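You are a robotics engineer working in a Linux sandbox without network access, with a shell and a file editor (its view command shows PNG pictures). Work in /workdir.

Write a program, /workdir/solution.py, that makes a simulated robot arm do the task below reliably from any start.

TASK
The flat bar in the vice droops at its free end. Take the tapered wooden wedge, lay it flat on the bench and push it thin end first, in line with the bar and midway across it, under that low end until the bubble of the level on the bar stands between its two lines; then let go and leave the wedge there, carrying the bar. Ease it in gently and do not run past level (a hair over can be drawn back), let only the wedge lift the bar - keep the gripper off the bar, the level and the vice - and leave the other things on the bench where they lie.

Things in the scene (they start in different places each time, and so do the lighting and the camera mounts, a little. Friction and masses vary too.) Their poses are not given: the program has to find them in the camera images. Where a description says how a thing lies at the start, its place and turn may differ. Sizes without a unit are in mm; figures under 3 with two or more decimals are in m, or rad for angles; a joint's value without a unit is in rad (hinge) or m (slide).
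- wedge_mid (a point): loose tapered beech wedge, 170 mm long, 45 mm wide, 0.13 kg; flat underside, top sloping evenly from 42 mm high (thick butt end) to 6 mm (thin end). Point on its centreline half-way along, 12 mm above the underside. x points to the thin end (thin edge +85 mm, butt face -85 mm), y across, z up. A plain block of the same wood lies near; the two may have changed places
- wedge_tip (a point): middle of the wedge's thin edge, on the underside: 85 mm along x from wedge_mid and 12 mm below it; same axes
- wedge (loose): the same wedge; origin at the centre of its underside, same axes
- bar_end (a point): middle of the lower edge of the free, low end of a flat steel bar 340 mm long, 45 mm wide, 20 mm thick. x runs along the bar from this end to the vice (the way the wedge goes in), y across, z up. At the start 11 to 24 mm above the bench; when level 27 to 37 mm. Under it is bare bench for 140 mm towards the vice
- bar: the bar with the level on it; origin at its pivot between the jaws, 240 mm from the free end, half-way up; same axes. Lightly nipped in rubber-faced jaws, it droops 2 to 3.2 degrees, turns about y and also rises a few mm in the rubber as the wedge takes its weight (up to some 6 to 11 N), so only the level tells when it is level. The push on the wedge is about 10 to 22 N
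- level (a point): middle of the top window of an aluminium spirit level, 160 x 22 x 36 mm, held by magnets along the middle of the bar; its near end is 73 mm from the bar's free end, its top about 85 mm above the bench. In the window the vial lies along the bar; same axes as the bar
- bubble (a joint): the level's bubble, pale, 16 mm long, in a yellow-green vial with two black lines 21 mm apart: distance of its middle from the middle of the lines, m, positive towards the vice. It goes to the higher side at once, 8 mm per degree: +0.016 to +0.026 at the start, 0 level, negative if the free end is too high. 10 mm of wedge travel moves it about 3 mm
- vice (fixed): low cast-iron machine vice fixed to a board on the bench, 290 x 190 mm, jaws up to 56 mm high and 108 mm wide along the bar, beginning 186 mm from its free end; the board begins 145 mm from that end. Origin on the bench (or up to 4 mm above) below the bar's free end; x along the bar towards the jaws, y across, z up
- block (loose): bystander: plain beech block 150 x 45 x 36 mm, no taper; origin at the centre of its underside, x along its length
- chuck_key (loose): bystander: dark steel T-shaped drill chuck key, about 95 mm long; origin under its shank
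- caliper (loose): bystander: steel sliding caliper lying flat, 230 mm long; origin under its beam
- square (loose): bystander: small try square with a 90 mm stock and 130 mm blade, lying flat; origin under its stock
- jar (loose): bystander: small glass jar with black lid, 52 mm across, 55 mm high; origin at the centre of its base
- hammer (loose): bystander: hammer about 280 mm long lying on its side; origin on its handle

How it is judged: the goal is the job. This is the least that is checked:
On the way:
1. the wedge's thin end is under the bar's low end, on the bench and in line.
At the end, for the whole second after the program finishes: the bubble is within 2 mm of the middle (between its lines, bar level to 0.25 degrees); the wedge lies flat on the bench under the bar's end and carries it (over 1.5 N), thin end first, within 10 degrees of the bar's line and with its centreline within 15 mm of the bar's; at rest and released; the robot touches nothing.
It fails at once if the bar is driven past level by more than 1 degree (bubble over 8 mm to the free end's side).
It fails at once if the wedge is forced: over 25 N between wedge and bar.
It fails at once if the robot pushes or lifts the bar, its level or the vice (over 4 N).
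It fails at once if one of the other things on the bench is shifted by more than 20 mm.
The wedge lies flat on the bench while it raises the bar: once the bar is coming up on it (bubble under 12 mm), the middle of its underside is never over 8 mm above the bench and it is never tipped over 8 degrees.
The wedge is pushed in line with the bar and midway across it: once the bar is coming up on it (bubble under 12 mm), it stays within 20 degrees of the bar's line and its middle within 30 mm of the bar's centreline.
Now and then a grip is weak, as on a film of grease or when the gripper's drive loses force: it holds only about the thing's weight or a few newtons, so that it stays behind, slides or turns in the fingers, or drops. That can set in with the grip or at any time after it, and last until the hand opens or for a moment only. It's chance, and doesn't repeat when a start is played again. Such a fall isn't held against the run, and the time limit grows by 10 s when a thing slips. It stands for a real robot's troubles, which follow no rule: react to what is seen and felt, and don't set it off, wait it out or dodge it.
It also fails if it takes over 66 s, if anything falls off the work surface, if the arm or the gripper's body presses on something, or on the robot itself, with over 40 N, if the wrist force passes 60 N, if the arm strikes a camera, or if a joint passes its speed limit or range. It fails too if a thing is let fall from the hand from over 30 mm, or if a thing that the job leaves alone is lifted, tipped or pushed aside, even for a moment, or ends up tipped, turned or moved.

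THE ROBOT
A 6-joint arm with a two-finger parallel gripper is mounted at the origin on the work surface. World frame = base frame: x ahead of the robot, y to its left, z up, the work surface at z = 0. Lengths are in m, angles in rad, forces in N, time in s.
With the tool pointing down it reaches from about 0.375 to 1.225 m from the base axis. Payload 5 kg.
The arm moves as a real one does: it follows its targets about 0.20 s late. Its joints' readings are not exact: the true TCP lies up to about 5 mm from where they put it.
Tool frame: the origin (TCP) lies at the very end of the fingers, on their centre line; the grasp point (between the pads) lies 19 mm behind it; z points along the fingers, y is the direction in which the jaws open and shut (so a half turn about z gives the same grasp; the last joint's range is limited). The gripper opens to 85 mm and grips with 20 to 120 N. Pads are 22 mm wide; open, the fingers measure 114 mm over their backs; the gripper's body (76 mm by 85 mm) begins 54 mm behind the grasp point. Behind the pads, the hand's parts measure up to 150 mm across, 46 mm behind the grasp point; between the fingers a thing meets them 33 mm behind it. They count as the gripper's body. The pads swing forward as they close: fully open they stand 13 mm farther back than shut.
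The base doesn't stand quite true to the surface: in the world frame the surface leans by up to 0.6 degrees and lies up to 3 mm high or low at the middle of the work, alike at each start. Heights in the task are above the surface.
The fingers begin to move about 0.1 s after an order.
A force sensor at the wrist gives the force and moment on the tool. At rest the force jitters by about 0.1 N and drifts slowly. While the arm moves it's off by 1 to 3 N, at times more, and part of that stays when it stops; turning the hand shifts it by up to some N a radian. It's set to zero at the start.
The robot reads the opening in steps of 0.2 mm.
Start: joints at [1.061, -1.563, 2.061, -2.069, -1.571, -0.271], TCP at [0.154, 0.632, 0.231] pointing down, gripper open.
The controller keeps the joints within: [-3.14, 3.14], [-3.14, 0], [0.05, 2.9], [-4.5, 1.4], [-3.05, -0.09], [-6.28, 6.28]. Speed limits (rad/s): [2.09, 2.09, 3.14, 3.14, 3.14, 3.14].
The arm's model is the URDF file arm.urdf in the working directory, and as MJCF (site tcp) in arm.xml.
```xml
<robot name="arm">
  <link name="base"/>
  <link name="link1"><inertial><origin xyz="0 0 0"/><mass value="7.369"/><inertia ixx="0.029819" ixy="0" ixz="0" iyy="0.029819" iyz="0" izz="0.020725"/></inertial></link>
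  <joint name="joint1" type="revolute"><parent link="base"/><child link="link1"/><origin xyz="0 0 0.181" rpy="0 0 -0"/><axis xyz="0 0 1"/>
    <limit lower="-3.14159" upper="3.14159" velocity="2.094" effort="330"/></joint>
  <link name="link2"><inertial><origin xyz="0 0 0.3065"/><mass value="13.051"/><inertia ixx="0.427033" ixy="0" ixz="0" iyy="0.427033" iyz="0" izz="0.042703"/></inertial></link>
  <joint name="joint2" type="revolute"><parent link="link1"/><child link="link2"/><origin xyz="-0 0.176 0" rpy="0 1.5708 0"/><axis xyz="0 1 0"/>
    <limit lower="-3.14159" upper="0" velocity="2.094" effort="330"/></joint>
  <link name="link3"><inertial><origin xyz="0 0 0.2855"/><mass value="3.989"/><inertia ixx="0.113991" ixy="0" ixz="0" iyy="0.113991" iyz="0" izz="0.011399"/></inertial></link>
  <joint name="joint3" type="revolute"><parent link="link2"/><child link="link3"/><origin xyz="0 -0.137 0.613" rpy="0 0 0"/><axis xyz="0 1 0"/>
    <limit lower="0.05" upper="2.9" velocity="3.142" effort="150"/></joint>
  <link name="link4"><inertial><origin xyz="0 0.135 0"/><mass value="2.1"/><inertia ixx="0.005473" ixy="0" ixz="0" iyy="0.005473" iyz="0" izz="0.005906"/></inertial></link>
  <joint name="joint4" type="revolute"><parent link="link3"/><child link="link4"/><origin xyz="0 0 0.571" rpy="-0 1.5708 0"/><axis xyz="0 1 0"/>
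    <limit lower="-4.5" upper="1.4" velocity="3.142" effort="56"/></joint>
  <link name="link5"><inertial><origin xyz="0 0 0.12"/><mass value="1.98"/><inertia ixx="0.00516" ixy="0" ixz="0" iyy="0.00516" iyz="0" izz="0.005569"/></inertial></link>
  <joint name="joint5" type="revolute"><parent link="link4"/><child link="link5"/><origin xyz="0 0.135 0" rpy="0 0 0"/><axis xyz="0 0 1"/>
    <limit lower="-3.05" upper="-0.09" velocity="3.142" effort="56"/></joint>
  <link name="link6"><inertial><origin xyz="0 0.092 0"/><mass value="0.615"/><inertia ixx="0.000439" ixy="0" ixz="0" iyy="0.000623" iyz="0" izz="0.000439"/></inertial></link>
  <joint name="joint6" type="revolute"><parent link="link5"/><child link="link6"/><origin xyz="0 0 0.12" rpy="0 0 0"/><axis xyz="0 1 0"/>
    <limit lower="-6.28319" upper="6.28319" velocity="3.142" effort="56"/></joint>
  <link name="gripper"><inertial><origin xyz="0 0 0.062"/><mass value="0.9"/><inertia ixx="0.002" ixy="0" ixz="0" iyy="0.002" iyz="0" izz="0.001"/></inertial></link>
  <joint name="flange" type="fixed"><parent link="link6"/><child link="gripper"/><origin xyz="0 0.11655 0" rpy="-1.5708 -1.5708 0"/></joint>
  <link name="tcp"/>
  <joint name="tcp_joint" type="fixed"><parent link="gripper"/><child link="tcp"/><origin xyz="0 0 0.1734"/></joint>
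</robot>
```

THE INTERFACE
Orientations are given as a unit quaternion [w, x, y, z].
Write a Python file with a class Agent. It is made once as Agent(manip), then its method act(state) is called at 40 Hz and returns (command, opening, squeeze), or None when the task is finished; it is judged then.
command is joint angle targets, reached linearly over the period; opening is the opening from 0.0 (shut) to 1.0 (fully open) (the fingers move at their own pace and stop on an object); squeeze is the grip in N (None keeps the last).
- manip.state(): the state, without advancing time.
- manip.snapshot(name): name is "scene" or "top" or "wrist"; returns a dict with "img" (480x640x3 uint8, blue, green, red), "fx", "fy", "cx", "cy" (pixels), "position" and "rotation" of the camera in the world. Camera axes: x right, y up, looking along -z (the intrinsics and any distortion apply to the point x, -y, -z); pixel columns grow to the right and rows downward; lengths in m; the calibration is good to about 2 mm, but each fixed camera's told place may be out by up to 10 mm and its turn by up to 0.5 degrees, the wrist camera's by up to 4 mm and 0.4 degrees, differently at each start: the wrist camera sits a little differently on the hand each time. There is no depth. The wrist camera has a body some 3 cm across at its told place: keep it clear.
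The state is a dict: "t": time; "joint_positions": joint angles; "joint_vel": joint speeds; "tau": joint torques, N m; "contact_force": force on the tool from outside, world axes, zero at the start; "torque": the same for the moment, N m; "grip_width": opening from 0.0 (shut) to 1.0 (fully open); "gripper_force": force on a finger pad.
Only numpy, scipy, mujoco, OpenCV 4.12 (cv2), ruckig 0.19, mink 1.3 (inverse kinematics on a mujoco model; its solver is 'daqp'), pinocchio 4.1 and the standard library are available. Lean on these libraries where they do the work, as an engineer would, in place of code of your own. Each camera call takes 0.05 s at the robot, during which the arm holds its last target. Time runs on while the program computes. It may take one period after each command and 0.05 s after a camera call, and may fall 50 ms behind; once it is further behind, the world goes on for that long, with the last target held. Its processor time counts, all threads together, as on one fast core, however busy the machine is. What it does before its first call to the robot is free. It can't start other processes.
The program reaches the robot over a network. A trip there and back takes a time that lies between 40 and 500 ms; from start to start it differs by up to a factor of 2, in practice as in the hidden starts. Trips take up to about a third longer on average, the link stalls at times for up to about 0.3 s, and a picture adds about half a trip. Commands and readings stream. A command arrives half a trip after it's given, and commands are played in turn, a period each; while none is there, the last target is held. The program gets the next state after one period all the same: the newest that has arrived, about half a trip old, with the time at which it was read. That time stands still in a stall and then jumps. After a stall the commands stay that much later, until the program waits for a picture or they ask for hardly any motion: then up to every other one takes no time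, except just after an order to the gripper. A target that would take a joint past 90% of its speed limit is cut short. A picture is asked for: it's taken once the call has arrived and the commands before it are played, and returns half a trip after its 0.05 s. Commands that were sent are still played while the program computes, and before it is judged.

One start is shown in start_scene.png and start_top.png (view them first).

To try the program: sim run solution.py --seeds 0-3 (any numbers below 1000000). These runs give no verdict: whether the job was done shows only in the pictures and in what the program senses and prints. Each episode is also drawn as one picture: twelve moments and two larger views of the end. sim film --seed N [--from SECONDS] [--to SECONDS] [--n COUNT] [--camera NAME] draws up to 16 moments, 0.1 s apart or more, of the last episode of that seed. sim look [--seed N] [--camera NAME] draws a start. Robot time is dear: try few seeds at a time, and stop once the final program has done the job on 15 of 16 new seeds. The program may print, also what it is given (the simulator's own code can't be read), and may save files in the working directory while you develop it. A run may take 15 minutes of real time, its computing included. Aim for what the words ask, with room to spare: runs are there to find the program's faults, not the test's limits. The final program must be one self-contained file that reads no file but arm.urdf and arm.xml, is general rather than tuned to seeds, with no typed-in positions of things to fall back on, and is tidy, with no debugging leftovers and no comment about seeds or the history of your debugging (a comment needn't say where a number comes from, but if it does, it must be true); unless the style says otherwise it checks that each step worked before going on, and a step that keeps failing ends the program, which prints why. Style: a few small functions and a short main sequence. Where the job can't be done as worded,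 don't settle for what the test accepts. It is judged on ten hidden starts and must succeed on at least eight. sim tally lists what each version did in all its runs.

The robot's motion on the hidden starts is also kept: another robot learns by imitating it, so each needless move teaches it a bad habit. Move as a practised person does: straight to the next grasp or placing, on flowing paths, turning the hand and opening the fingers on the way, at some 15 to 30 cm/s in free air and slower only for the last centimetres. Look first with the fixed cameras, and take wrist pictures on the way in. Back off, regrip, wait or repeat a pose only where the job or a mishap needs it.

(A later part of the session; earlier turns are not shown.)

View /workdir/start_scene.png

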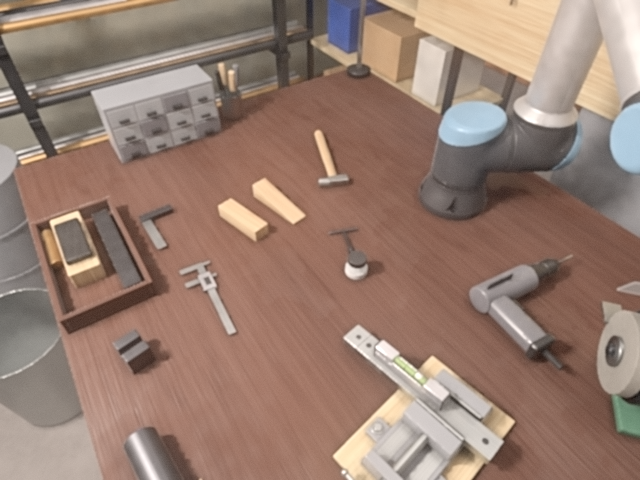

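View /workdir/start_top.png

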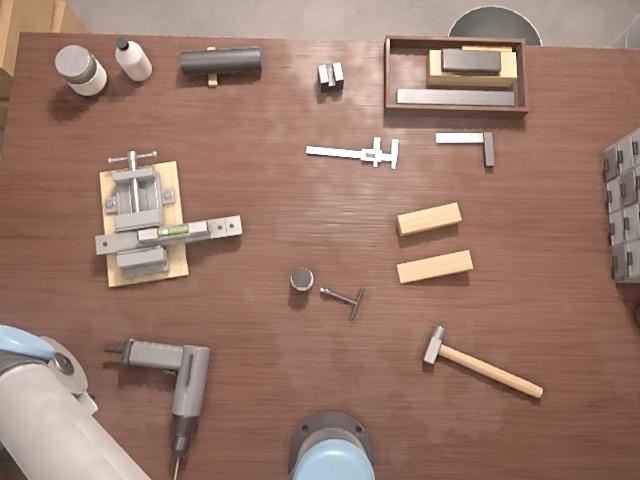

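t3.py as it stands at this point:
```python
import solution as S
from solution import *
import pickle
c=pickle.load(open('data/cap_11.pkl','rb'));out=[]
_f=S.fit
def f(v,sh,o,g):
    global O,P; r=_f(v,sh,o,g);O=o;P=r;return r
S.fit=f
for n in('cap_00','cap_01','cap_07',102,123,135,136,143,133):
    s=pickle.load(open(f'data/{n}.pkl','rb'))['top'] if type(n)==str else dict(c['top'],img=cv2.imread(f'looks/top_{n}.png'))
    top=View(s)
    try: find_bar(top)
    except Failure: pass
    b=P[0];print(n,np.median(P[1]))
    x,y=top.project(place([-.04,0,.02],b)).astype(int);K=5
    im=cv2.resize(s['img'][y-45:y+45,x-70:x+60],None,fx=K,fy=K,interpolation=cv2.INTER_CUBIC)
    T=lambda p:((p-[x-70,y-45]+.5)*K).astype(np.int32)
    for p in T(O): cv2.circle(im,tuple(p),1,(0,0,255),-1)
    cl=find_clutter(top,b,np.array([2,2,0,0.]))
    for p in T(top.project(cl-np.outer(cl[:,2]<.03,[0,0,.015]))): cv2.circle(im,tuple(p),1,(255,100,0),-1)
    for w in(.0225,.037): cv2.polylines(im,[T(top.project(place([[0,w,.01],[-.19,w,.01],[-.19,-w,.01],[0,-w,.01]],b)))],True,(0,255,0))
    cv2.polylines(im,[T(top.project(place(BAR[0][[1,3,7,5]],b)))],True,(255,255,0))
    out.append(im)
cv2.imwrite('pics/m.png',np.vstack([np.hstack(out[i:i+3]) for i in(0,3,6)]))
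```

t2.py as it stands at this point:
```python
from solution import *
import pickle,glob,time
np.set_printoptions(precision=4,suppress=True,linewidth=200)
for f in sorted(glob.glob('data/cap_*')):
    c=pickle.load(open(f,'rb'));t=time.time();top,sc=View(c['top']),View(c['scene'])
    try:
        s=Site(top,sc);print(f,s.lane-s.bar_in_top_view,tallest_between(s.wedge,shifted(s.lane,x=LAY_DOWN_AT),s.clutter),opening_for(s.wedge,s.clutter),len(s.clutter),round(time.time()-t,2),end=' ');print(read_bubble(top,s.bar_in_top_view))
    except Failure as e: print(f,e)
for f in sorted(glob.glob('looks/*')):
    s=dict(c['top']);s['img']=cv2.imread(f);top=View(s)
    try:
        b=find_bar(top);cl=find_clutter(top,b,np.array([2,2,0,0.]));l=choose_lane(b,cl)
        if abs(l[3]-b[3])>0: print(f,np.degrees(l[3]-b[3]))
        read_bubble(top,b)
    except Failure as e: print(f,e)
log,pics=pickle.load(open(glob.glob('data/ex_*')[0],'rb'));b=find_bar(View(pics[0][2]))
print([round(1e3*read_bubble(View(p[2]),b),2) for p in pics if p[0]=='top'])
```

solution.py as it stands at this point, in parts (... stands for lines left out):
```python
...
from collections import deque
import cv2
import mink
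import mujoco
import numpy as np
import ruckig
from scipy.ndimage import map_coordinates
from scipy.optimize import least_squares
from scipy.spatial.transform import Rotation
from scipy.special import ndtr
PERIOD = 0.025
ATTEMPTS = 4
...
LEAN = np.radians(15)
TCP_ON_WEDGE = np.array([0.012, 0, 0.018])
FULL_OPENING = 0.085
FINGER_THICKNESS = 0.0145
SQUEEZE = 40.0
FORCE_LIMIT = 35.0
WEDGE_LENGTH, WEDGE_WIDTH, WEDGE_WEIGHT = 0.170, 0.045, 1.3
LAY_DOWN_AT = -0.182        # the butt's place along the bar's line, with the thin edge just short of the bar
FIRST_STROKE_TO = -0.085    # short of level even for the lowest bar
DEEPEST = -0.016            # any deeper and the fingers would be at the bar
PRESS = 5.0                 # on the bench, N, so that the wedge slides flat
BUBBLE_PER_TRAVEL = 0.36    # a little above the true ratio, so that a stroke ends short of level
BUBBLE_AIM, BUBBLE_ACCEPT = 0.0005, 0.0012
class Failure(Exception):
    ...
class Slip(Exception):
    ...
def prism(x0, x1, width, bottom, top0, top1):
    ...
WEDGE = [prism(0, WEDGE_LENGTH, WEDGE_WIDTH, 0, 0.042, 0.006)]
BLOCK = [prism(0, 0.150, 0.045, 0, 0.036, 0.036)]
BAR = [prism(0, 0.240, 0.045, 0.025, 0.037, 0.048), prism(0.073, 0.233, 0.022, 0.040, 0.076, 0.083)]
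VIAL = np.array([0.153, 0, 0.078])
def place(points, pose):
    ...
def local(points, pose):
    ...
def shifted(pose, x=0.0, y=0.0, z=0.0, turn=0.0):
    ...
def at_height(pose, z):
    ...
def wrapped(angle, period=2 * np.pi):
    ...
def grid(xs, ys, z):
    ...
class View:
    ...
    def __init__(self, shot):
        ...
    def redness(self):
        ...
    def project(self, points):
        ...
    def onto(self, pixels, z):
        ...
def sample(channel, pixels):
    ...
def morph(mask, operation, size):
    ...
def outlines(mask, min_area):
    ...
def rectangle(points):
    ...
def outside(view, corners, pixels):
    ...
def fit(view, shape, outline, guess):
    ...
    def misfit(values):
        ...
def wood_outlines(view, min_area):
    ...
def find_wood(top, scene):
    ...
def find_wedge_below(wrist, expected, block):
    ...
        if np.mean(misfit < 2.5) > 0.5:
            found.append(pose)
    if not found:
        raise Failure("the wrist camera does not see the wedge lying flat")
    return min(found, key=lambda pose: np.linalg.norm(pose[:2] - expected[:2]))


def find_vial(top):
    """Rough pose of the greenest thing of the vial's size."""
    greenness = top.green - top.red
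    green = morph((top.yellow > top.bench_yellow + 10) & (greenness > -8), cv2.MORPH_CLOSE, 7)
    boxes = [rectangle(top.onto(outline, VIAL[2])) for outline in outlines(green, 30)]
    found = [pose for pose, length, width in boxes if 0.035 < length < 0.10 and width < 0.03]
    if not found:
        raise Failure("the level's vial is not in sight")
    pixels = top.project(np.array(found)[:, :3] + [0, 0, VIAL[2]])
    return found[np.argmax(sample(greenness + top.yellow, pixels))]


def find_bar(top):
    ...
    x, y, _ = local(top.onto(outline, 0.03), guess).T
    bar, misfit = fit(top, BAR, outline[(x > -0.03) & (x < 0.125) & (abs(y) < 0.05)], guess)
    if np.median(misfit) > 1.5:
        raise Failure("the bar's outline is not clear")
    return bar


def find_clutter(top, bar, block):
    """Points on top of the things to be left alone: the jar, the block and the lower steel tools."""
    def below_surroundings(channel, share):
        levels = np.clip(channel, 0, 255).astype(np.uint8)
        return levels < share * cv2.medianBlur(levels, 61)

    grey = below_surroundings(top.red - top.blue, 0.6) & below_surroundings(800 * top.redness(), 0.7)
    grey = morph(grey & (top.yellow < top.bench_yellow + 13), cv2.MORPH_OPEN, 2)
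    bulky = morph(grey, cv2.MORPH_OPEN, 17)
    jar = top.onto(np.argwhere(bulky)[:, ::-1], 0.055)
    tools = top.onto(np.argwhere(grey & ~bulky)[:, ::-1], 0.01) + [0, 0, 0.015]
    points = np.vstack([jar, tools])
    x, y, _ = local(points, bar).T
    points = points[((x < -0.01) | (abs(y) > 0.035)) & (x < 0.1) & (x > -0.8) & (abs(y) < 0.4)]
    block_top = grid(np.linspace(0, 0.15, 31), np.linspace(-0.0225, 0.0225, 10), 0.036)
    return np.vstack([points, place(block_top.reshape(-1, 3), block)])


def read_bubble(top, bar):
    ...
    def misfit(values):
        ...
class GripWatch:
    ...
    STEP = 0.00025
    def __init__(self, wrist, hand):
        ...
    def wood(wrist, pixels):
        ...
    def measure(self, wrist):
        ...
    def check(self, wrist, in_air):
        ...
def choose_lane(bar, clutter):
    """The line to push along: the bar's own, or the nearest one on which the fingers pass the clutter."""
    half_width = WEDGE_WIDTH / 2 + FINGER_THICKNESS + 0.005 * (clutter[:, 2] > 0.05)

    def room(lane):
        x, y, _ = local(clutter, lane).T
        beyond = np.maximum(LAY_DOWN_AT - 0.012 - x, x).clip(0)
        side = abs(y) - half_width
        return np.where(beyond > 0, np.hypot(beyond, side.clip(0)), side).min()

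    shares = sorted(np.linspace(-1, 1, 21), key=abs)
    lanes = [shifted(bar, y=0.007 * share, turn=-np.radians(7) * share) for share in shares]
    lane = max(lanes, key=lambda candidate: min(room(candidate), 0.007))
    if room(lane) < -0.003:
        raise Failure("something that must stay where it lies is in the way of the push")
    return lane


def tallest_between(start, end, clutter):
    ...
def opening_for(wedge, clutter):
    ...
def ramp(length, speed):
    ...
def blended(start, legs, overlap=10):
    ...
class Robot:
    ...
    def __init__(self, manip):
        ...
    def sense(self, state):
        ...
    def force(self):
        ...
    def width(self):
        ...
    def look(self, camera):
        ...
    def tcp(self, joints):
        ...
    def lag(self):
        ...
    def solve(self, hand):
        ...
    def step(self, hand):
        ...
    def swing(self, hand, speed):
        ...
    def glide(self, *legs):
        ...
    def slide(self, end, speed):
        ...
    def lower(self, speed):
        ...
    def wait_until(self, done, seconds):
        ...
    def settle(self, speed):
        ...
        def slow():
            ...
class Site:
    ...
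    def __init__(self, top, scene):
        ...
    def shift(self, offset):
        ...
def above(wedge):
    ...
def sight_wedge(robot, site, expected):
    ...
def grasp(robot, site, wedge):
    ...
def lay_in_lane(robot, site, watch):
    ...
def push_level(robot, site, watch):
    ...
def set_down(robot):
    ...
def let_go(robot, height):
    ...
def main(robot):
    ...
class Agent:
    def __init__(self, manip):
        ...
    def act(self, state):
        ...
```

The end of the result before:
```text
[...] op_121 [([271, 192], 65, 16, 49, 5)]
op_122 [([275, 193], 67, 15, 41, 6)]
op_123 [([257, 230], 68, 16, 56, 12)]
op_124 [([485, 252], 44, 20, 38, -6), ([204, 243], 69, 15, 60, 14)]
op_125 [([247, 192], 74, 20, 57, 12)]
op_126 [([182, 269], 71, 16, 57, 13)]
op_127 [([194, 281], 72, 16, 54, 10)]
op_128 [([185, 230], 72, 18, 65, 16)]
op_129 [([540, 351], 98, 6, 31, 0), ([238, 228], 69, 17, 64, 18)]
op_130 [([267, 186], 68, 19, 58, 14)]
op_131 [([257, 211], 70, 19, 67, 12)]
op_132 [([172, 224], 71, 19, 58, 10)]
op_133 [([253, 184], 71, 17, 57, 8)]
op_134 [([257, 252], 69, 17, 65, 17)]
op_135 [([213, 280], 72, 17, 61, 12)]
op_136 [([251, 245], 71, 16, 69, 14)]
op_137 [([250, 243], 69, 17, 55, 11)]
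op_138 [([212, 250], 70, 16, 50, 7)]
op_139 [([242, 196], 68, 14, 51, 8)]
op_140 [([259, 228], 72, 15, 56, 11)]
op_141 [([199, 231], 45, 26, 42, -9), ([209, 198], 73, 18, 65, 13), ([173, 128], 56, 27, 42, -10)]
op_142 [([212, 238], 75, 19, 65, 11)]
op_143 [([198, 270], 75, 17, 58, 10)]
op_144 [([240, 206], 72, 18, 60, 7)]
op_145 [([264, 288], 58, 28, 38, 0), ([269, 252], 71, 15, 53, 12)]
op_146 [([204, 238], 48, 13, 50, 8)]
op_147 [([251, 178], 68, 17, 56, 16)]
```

```bash
cd /workdir; python - <<'E'
s=open('solution.py').read()
a=s.index('def find_vial');b=s.index('def find_clutter')
s=s[:a]+'''def find_vials(top):
    """Rough poses of the yellow-green things of the vial's size, the yellowest first."""
    green = morph((top.yellow > top.bench_yellow + 10) & (top.green > top.red - 8), cv2.MORPH_CLOSE, 7)
    boxes = [rectangle(top.onto(outline, VIAL[2])) for outline in outlines(green, 30)]
    found = [pose for pose, length, width in boxes if 0.035 < length < 0.10 and width < 0.03]
    return sorted(found, key=lambda pose: -sample(top.yellow, top.project(place([[0, 0, VIAL[2]]], pose)))[0])


def find_bar(top):
    """The bar's pose: its free end lies beyond the vial, on the side away from the vice's board."""
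    redness = top.redness()
    patch = grid(np.linspace(-0.11, 0.11, 45), np.linspace(-0.11, 0.11, 45), 0.01)
    for vial in find_vials(top):
        board = sample(top.yellow, top.project(place(patch, vial))) > top.bench_yellow + 13
        guess = shifted(shifted(vial, turn=np.pi * (patch[board][:, 0].sum() < 0)), x=-VIAL[0])
        beside = place(grid(np.linspace(-0.05, 0.12, 20), [-0.05, 0.05], 0), guess)
        steel = morph(redness < 0.6 * np.median(sample(redness, top.project(beside))), cv2.MORPH_OPEN, 5)
        on_bar = tuple(top.project(place([0.05, 0, 0.04], guess)))
        outline = max(outlines(steel, 0), key=lambda o: cv2.pointPolygonTest(o, on_bar, True))
        x, y, _ = local(top.onto(outline, 0.03), guess).T
        outline = outline[(x > -0.03) & (x < 0.125) & (abs(y) < 0.05)]
        if len(outline) > 80:
            bar, misfit = fit(top, BAR, outline, guess)
            if np.median(misfit) < 1.2:
                return bar
    raise Failure("the bar with its level is not in sight")


'''+s[b:]
open('solution.py','w').write(s)
E
python t3.py
```

View /workdir/pics/m.png

```text
cap_00 0.2631771914877845
cap_01 0.27612821508375873
cap_07 0.25861280294830635
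102 0.2730037458437664
123 0.25220508779563033
135 0.24946128291151126
136 0.2790164177374663
143 0.31182070158604347
133 0.6424586630211166
```

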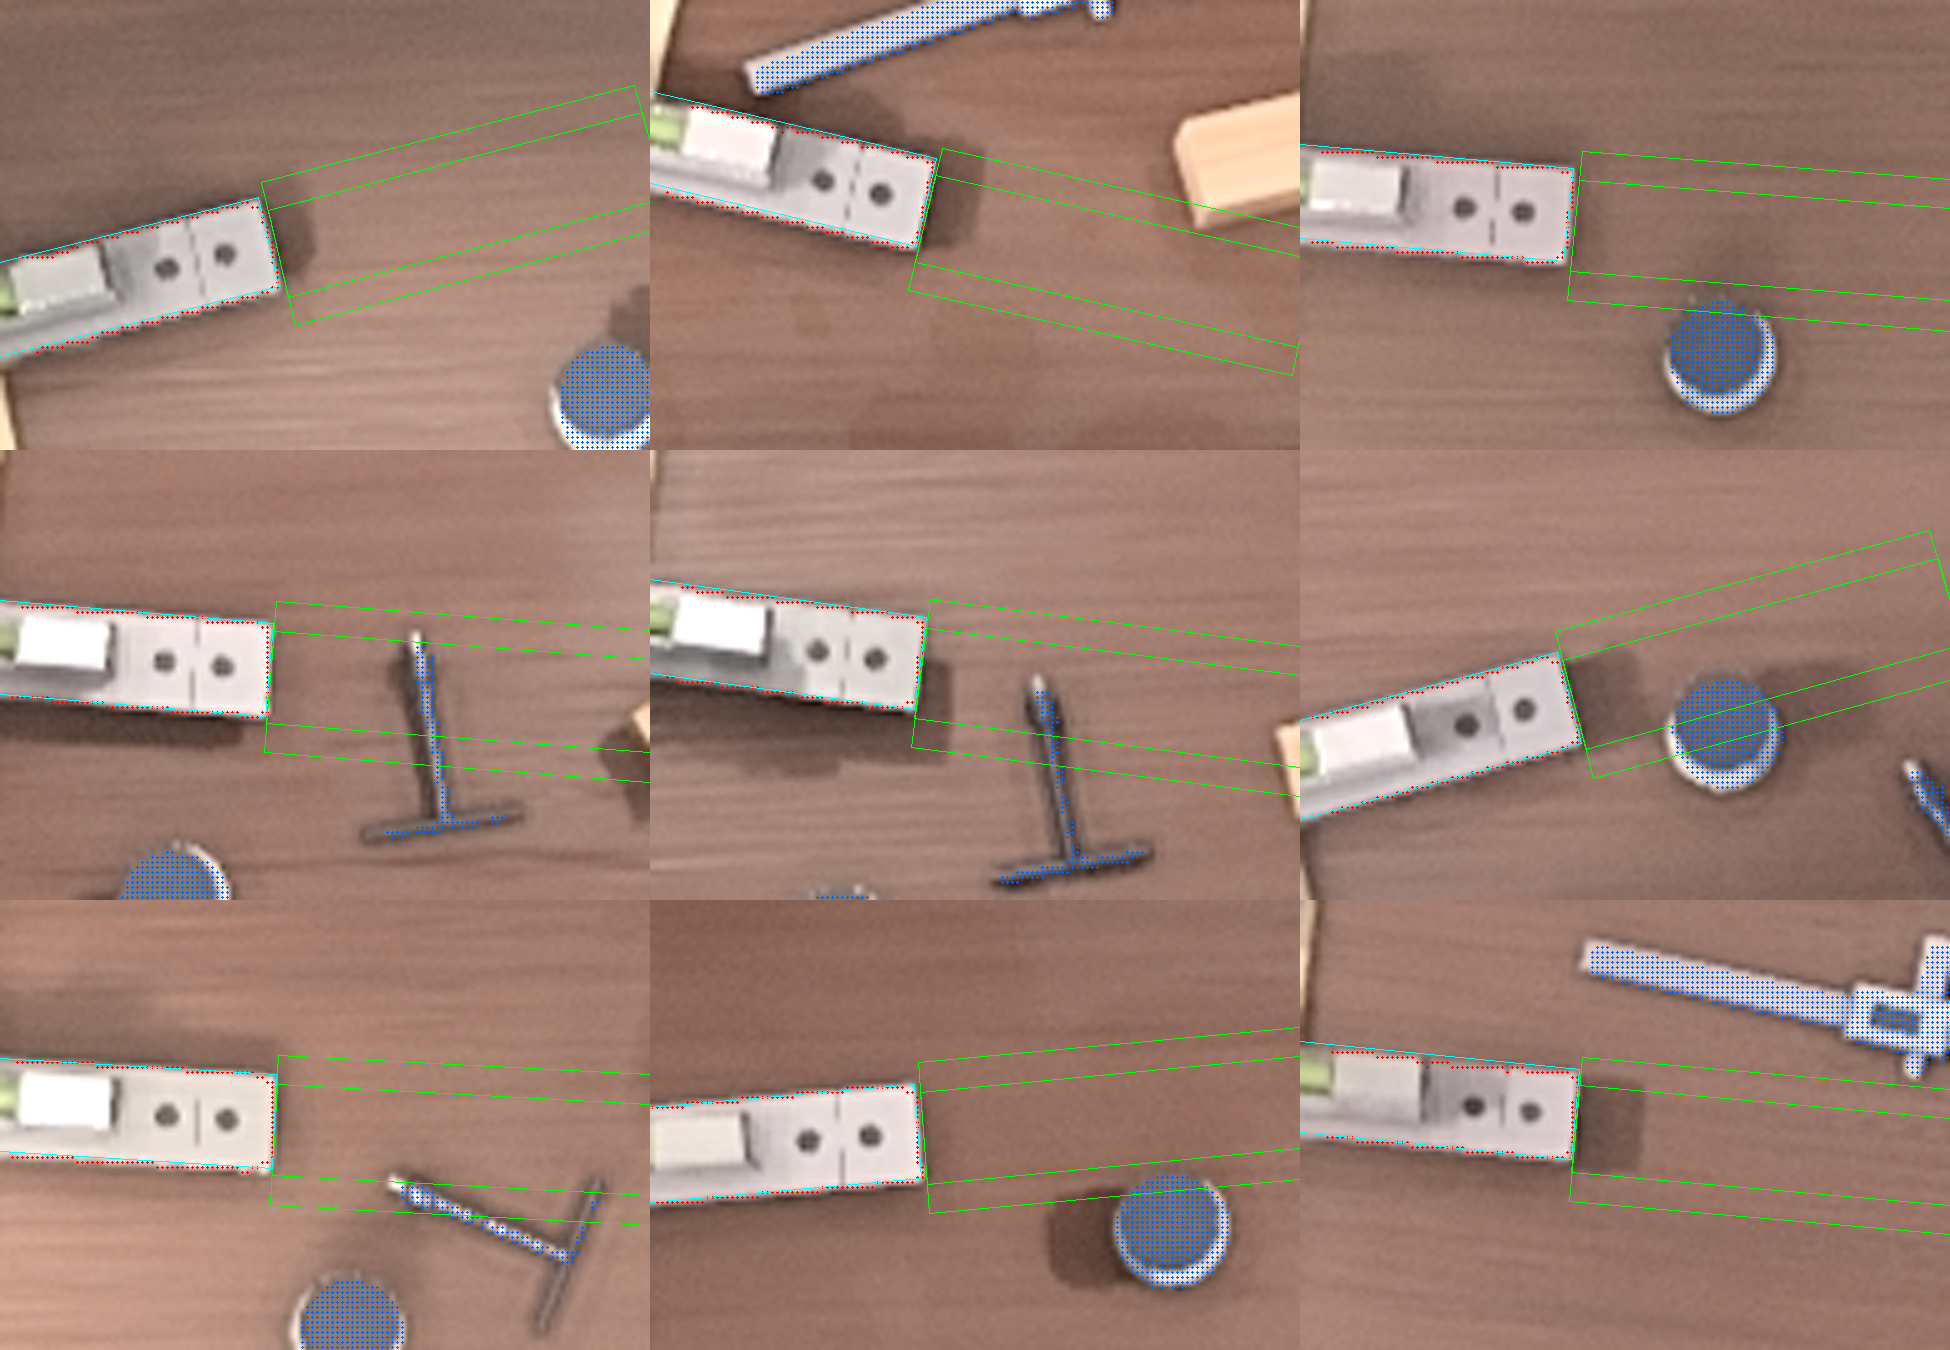

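```bash
cd /workdir; python - <<'E'
s=open('solution.py').read()
a=s.index('    def below_surroundings');b=s.index('    points = np.vstack([jar, tools])')
s=s[:a]+'''    def relative(channel):
        levels = np.clip(channel, 1, 255).astype(np.uint8)
        return levels / cv2.medianBlur(levels, 61)

    colour, redness = relative(top.red - top.blue), relative(800 * top.redness())
    not_wood = ~morph(top.yellow > top.bench_yellow + 13, cv2.MORPH_DILATE, 5)
    grey = morph((colour < 0.6) & (redness < 0.7) & not_wood, cv2.MORPH_OPEN, 2)
    thin_ends = (colour < 0.8) & (redness < 0.85) & not_wood & morph(grey, cv2.MORPH_DILATE, 15)
    bulky = morph(grey, cv2.MORPH_OPEN, 17)
    jar = top.onto(np.argwhere(bulky)[:, ::-1], 0.055)
    tools = top.onto(np.argwhere(thin_ends & ~bulky)[:, ::-1], 0.008) + [0, 0, 0.012]
'''+s[b:]
s=s.replace('''    half_width = WEDGE_WIDTH / 2 + FINGER_THICKNESS + 0.005 * (clutter[:, 2] > 0.05)
''','''    tall = clutter[:, 2]    # the fingers pass over the low tools, and widen at the height of the jar's lid
    half_width = WEDGE_WIDTH / 2 + FINGER_THICKNESS * (tall > 0.03) + 0.005 * (tall > 0.05)
''')
s=s.replace("cv2.MORPH_OPEN, 2)","cv2.MORPH_OPEN, 2)")
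open('solution.py','w').write(s)
t=open('t3.py').read().replace("cl=find_clutter(top,b,np.array([2,2,0,0.]))","cl=find_clutter(top,b,find_wood(top,View(pickle.load(open(f'data/{n}.pkl','rb'))['scene']))[1] if type(n)==str else np.array([2,2,0,0.]))").replace(".015]",".012]")
open('t3.py','w').write(t)
E
python t3.py >/dev/null; python t2.py; cat solution.py dev_tail.py > dev.py; sim run dev.py --seeds 0-3
```

View /workdir/pics/m.png

```text
data/cap_00.pkl [0. 0. 0. 0.] 0.0 0.068 7282 0.09 0.022377970301082534
data/cap_01.pkl [-0.0047  0.0012  0.     -0.0855] 0.0 0.068 6683 0.09 0.019767777082229057
data/cap_02.pkl [0. 0. 0. 0.] 0.036 0.068 7381 0.08 0.024323648854825988
data/cap_03.pkl [0. 0. 0. 0.] 0.0 0.068 6231 0.08 0.020604126163928205
data/cap_04.pkl [0. 0. 0. 0.] 0.0 0.068 4923 0.09 0.02278409414759338
data/cap_05.pkl [0. 0. 0. 0.] 0.020000000000000007 0.068 6650 0.07 0.01967980577382914
data/cap_06.pkl [0. 0. 0. 0.] 0.0 0.068 5722 0.08 0.02090150451895421
data/cap_07.pkl [ 0.0049 -0.0003  0.      0.0855] 0.020000000000000007 0.068 3654 0.07 0.017515537848342116
data/cap_08.pkl [0. 0. 0. 0.] 0.020000000000000007 0.068 6637 0.09 0.01836346763091403
data/cap_09.pkl [0. 0. 0. 0.] 0.036 0.068 6250 0.08 0.020454128602131357
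data/cap_10.pkl [0. 0. 0. 0.] 0.036 0.068 4447 0.07 0.02124809538491292
data/cap_11.pkl [0. 0. 0. 0.] 0.02000000000000023 0.068 4611 0.06 0.02064018661901313
looks/top_102.png something that must stay where it lies is in the way of the push
looks/top_109.png 2.0999999999999965
looks/top_123.png something that must stay where it lies is in the way of the push
looks/top_126.png 1.400000000000002
looks/top_131.png 0.6999999999999946
looks/top_135.png something that must stay where it lies is in the way of the push
looks/top_136.png 6.3000000000000025
looks/top_143.png 4.9
[np.float64(19.77), np.float64(19.86), np.float64(16.0), np.float64(10.05), np.float64(5.23), np.float64(5.23), np.float64(5.01)]
seed 0: ran (19.84 s, 0.09 s of it while the program computed)
  peaks (forces smoothed over 0.04 s; joint_speed as a share of its limit): {'wrist_N': 17.16, 'joint_speed': 0.26}
  printed:
      t 12.8 depth -85.0 bubble 8.43 F [-5.5  0.   5. ]
      t 14.2 depth -61.6 bubble 1.56 F [-7.5  0.   4.9]
      t 15.1 depth -57.3 bubble -0.02 F [-8.   0.1  4.5]
      t 16.3 depth -72.3 bubble -0.12 F [-0.5 -0.4  0.9]
    wedge released, bubble at -0.1 mm
      done at 16.3 [(np.float64(-0.3), np.float64(0.0)), (None, np.float64(0.0)), (None, np.float64(0.3)), (None, np.float64(0.3))] [-1.  13.8 45.2]
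       data/run_1799215029907.pkl
seed 1: ran (20.1 s, 0.08 s of it while the program computed)
  peaks (forces smoothed over 0.04 s; joint_speed as a share of its limit): {'wrist_N': 13.12, 'joint_speed': 0.26}
  printed:
      t 13.7 depth -85.0 bubble 11.30 F [-3.8 -0.5  2.7]
      t 15.2 depth -53.6 bubble 0.34 F [-6.2 -0.1  3.1]
      t 16.5 depth -68.6 bubble 0.26 F [ 0.1 -0.1  0.1]
    wedge released, bubble at +0.3 mm
      done at 16.5 [(np.float64(0.0), np.float64(0.0)), (None, np.float64(0.0)), (None, np.float64(0.3))] [ 0.6 13.5 45.5]
       data/run_1799215031462.pkl
seed 2: ran (20.26 s, 0.08 s of it while the program computed)
  peaks (forces smoothed over 0.04 s; joint_speed as a share of its limit): {'wrist_N': 11.88, 'joint_speed': 0.24}
  printed:
      t 13.0 depth -85.0 bubble 13.12 F [-4.3 -0.1  4.5]
      t 14.6 depth -48.6 bubble 1.80 F [-7.4  0.1  4.7]
      t 15.4 depth -43.6 bubble 0.10 F [-7.8 -0.1  4.4]
      t 16.6 depth -58.6 bubble 0.52 F [-0.4  0.   0.5]
    wedge released, bubble at +0.5 mm
      done at 16.6 [(np.float64(-0.5), np.float64(0.0)), (None, np.float64(0.3)), (None, np.float64(0.3)), (None, np.float64(0.3))] [-0.5 13.8 45.2]
       data/run_1799215033018.pkl
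seed 3: ran (20.71 s, 0.07 s of it while the program computed)
  peaks (forces smoothed over 0.04 s; joint_speed as a share of its limit): {'wrist_N': 10.51, 'joint_speed': 0.24}
  printed:
      t 13.8 depth -85.0 bubble 12.62 F [-4.   0.5  3.3]
      t 15.3 depth -49.9 bubble 1.35 F [-6.5  0.3  3.2]
      t 16.0 depth -46.2 bubble 0.24 F [-7.4  0.   3.3]
      t 17.2 depth -61.2 bubble 0.35 F [-0.3 -0.3  0.2]
    wedge released, bubble at +0.3 mm
      done at 17.2 [(np.float64(0.0), np.float64(0.0)), (np.float64(0.0), np.float64(-0.3)), (None, np.float64(0.0)), (None, np.float64(0.0)), (None, np.float64(0.0))] [-0.5 14.  45.2]
       data/run_1799215030962.pkl
seed 0 drawn, picture: /workdir/pics/film_17_0.png
seed 1 drawn, picture: /workdir/pics/film_17_1.png
seed 2 drawn, picture: /workdir/pics/film_17_2.png
seed 3 drawn, picture: /workdir/pics/film_17_3.png
4 run
```

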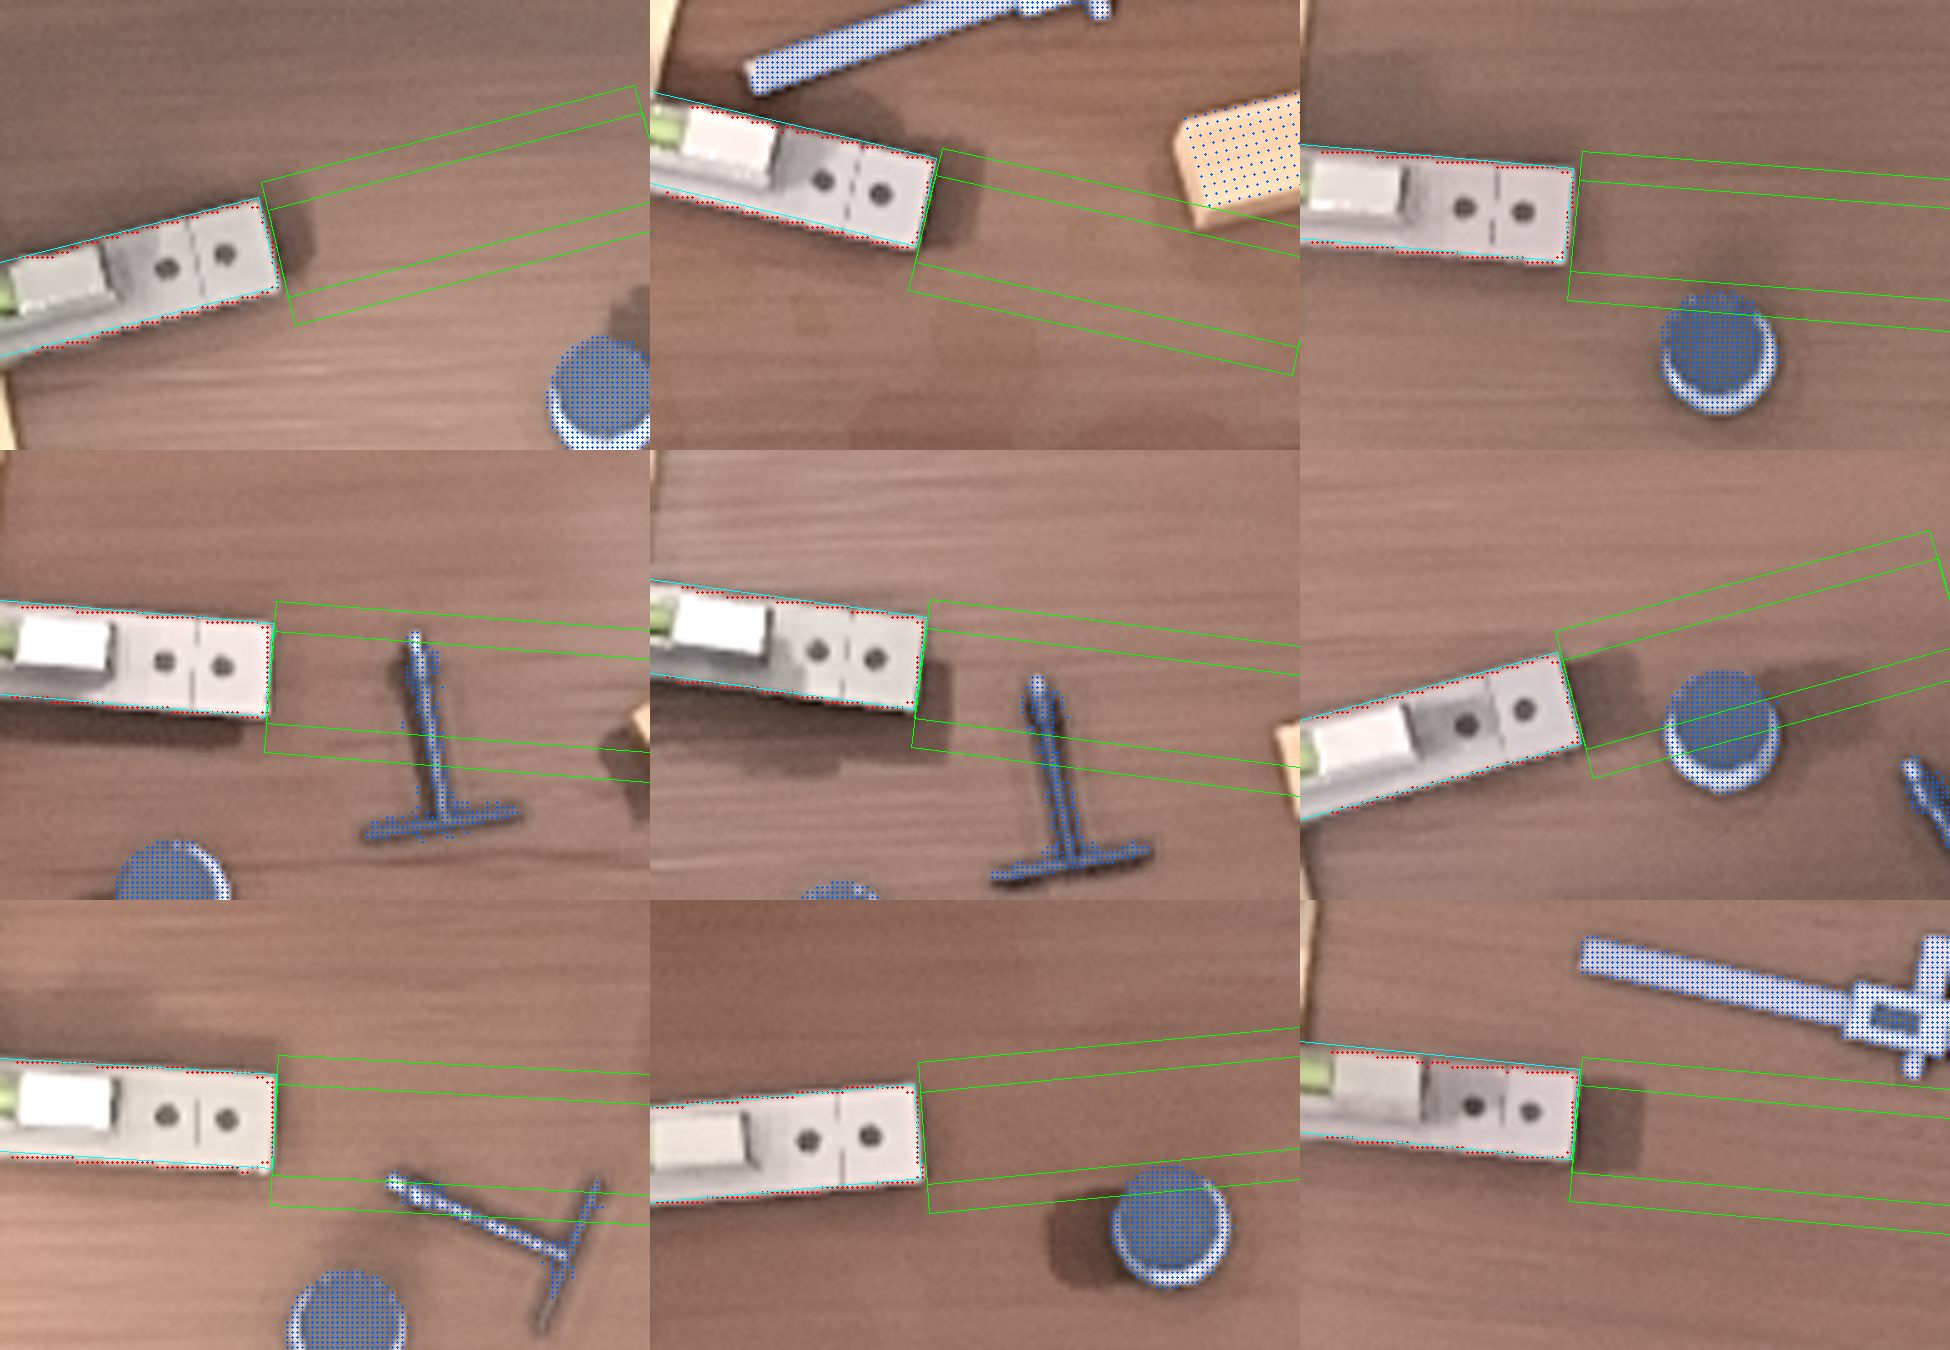

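```bash
cd /workdir; cat > ev.py <<'E'
from solution import *
import pickle,glob,sys
from scipy.ndimage import gaussian_filter1d as G
np.set_printoptions(precision=1,suppress=True,linewidth=200)
def truth(p,site):
    v=View(p);gr=v.green-v.red+v.yellow
    m=morph((v.green>v.red+3)&(v.yellow>25),cv2.MORPH_CLOSE,31);o=max(outlines(m,100),key=cv2.contourArea)
    pose,l,w=rectangle(v.onto(o,.084));pose[3]=site['lane'][3]+wrapped(pose[3]-site['lane'][3],np.pi)
    xs=np.arange(-45,45,.125);ys=np.arange(-12,12,.125);px=v.project(place(grid(xs/1e3,ys/1e3,.084),pose))
    im=np.dstack([sample(c,px) for c in(v.blue,v.green,v.red)])
    g=im[(abs(ys)<5)&(abs(ys)>3),:,1].mean(0);d=G(g,2)-G(g,16)
    k=np.arange(len(xs)-168);sc=d[k]+d[k+168];sc[abs(xs[k]+10.5)>4]=1e9;i=sc.argmin()
    a=xs[i-8+d[i-8:i+9].argmin()];b=xs[i+160+d[i+160:i+177].argmin()]
    blue=im[...,0];bm=(blue>np.median(blue[abs(ys)<3][:,abs(xs)<30])+25)&(abs(ys)<4.5)[:,None]&(abs(xs)<28)[None]
    ob=max(outlines(bm,50),key=cv2.contourArea);c=(xs[ob[:,0].min()]+xs[ob[:,0].max()])/2
    im=im.astype(np.uint8).copy()
    for x in(a,b,c): cv2.line(im,(int((x+45)*8),0),(int((x+45)*8),40),(0,0,255),1)
    return (c-(a+b)/2)*21/(b-a),b-a,im
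if __name__=='__main__':
  fs=sorted(glob.glob('data/run_*'))[-int(sys.argv[1]):];rows=[]
  for f in fs:
    log,pics,site=pickle.load(open(f,'rb'))
    if pics[-1][1]!='truth': print(f,'no truth');continue
    t,sp,im=truth(pics[-1][2],site);tops=[p for p in pics if p[0]=='top'];bar=site['bar_in_top_view'];top=View(tops[-1][2])
    r=[1e3*read_bubble(View(p[2]),bar) for p in tops[-2:]]
    e=local(top.eye,bar)-VIAL
    F=np.array([l[0]['contact_force'] for l in log])
    print(f[-10:-4],'truth %.2f (lines %.1f) top'%(t,sp),np.round(r,2).tolist(),'err %.2f'%(r[-1]-t),'tan %.2f %.2f'%(e[0]/e[2],e[1]/e[2]),'Fmax %.0f'%np.linalg.norm(F,axis=1).max(),'land z',np.array([l[1][2]*1e3 for l in log if 'slide' in l[3]])[[0,-1]])
    px=top.project(place(grid(np.arange(-45,45,.125)/1e3,np.arange(-12,12,.125)/1e3,0)+VIAL,bar))
    tp=np.dstack([sample(c,px) for c in(top.blue,top.green,top.red)]).astype(np.uint8)
    w=[p for p in pics if p[0]=='wrist'][-2][2]['img']
    rows.append(np.hstack([im,tp,cv2.resize(w,(256,192))]))
  cv2.imwrite('pics/e.png',np.vstack(rows))
E
python ev.py 4
```

View /workdir/pics/e.png

```text
029907 truth -0.62 (lines 21.1) top [-0.02, -0.12] err 0.50 tan -0.19 0.31 Fmax 47 land z [1.1 1.3]
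030962 truth 0.37 (lines 21.4) top [0.24, 0.35] err -0.02 tan -0.15 0.30 Fmax 15 land z [2.  1.9]
031462 truth 0.06 (lines 21.0) top [0.34, 0.26] err 0.20 tan -0.26 0.27 Fmax 14 land z [0.6 0.4]
033018 truth -0.31 (lines 21.2) top [0.1, 0.52] err 0.83 tan -0.20 0.30 Fmax 44 land z [0.1 0.3]
```

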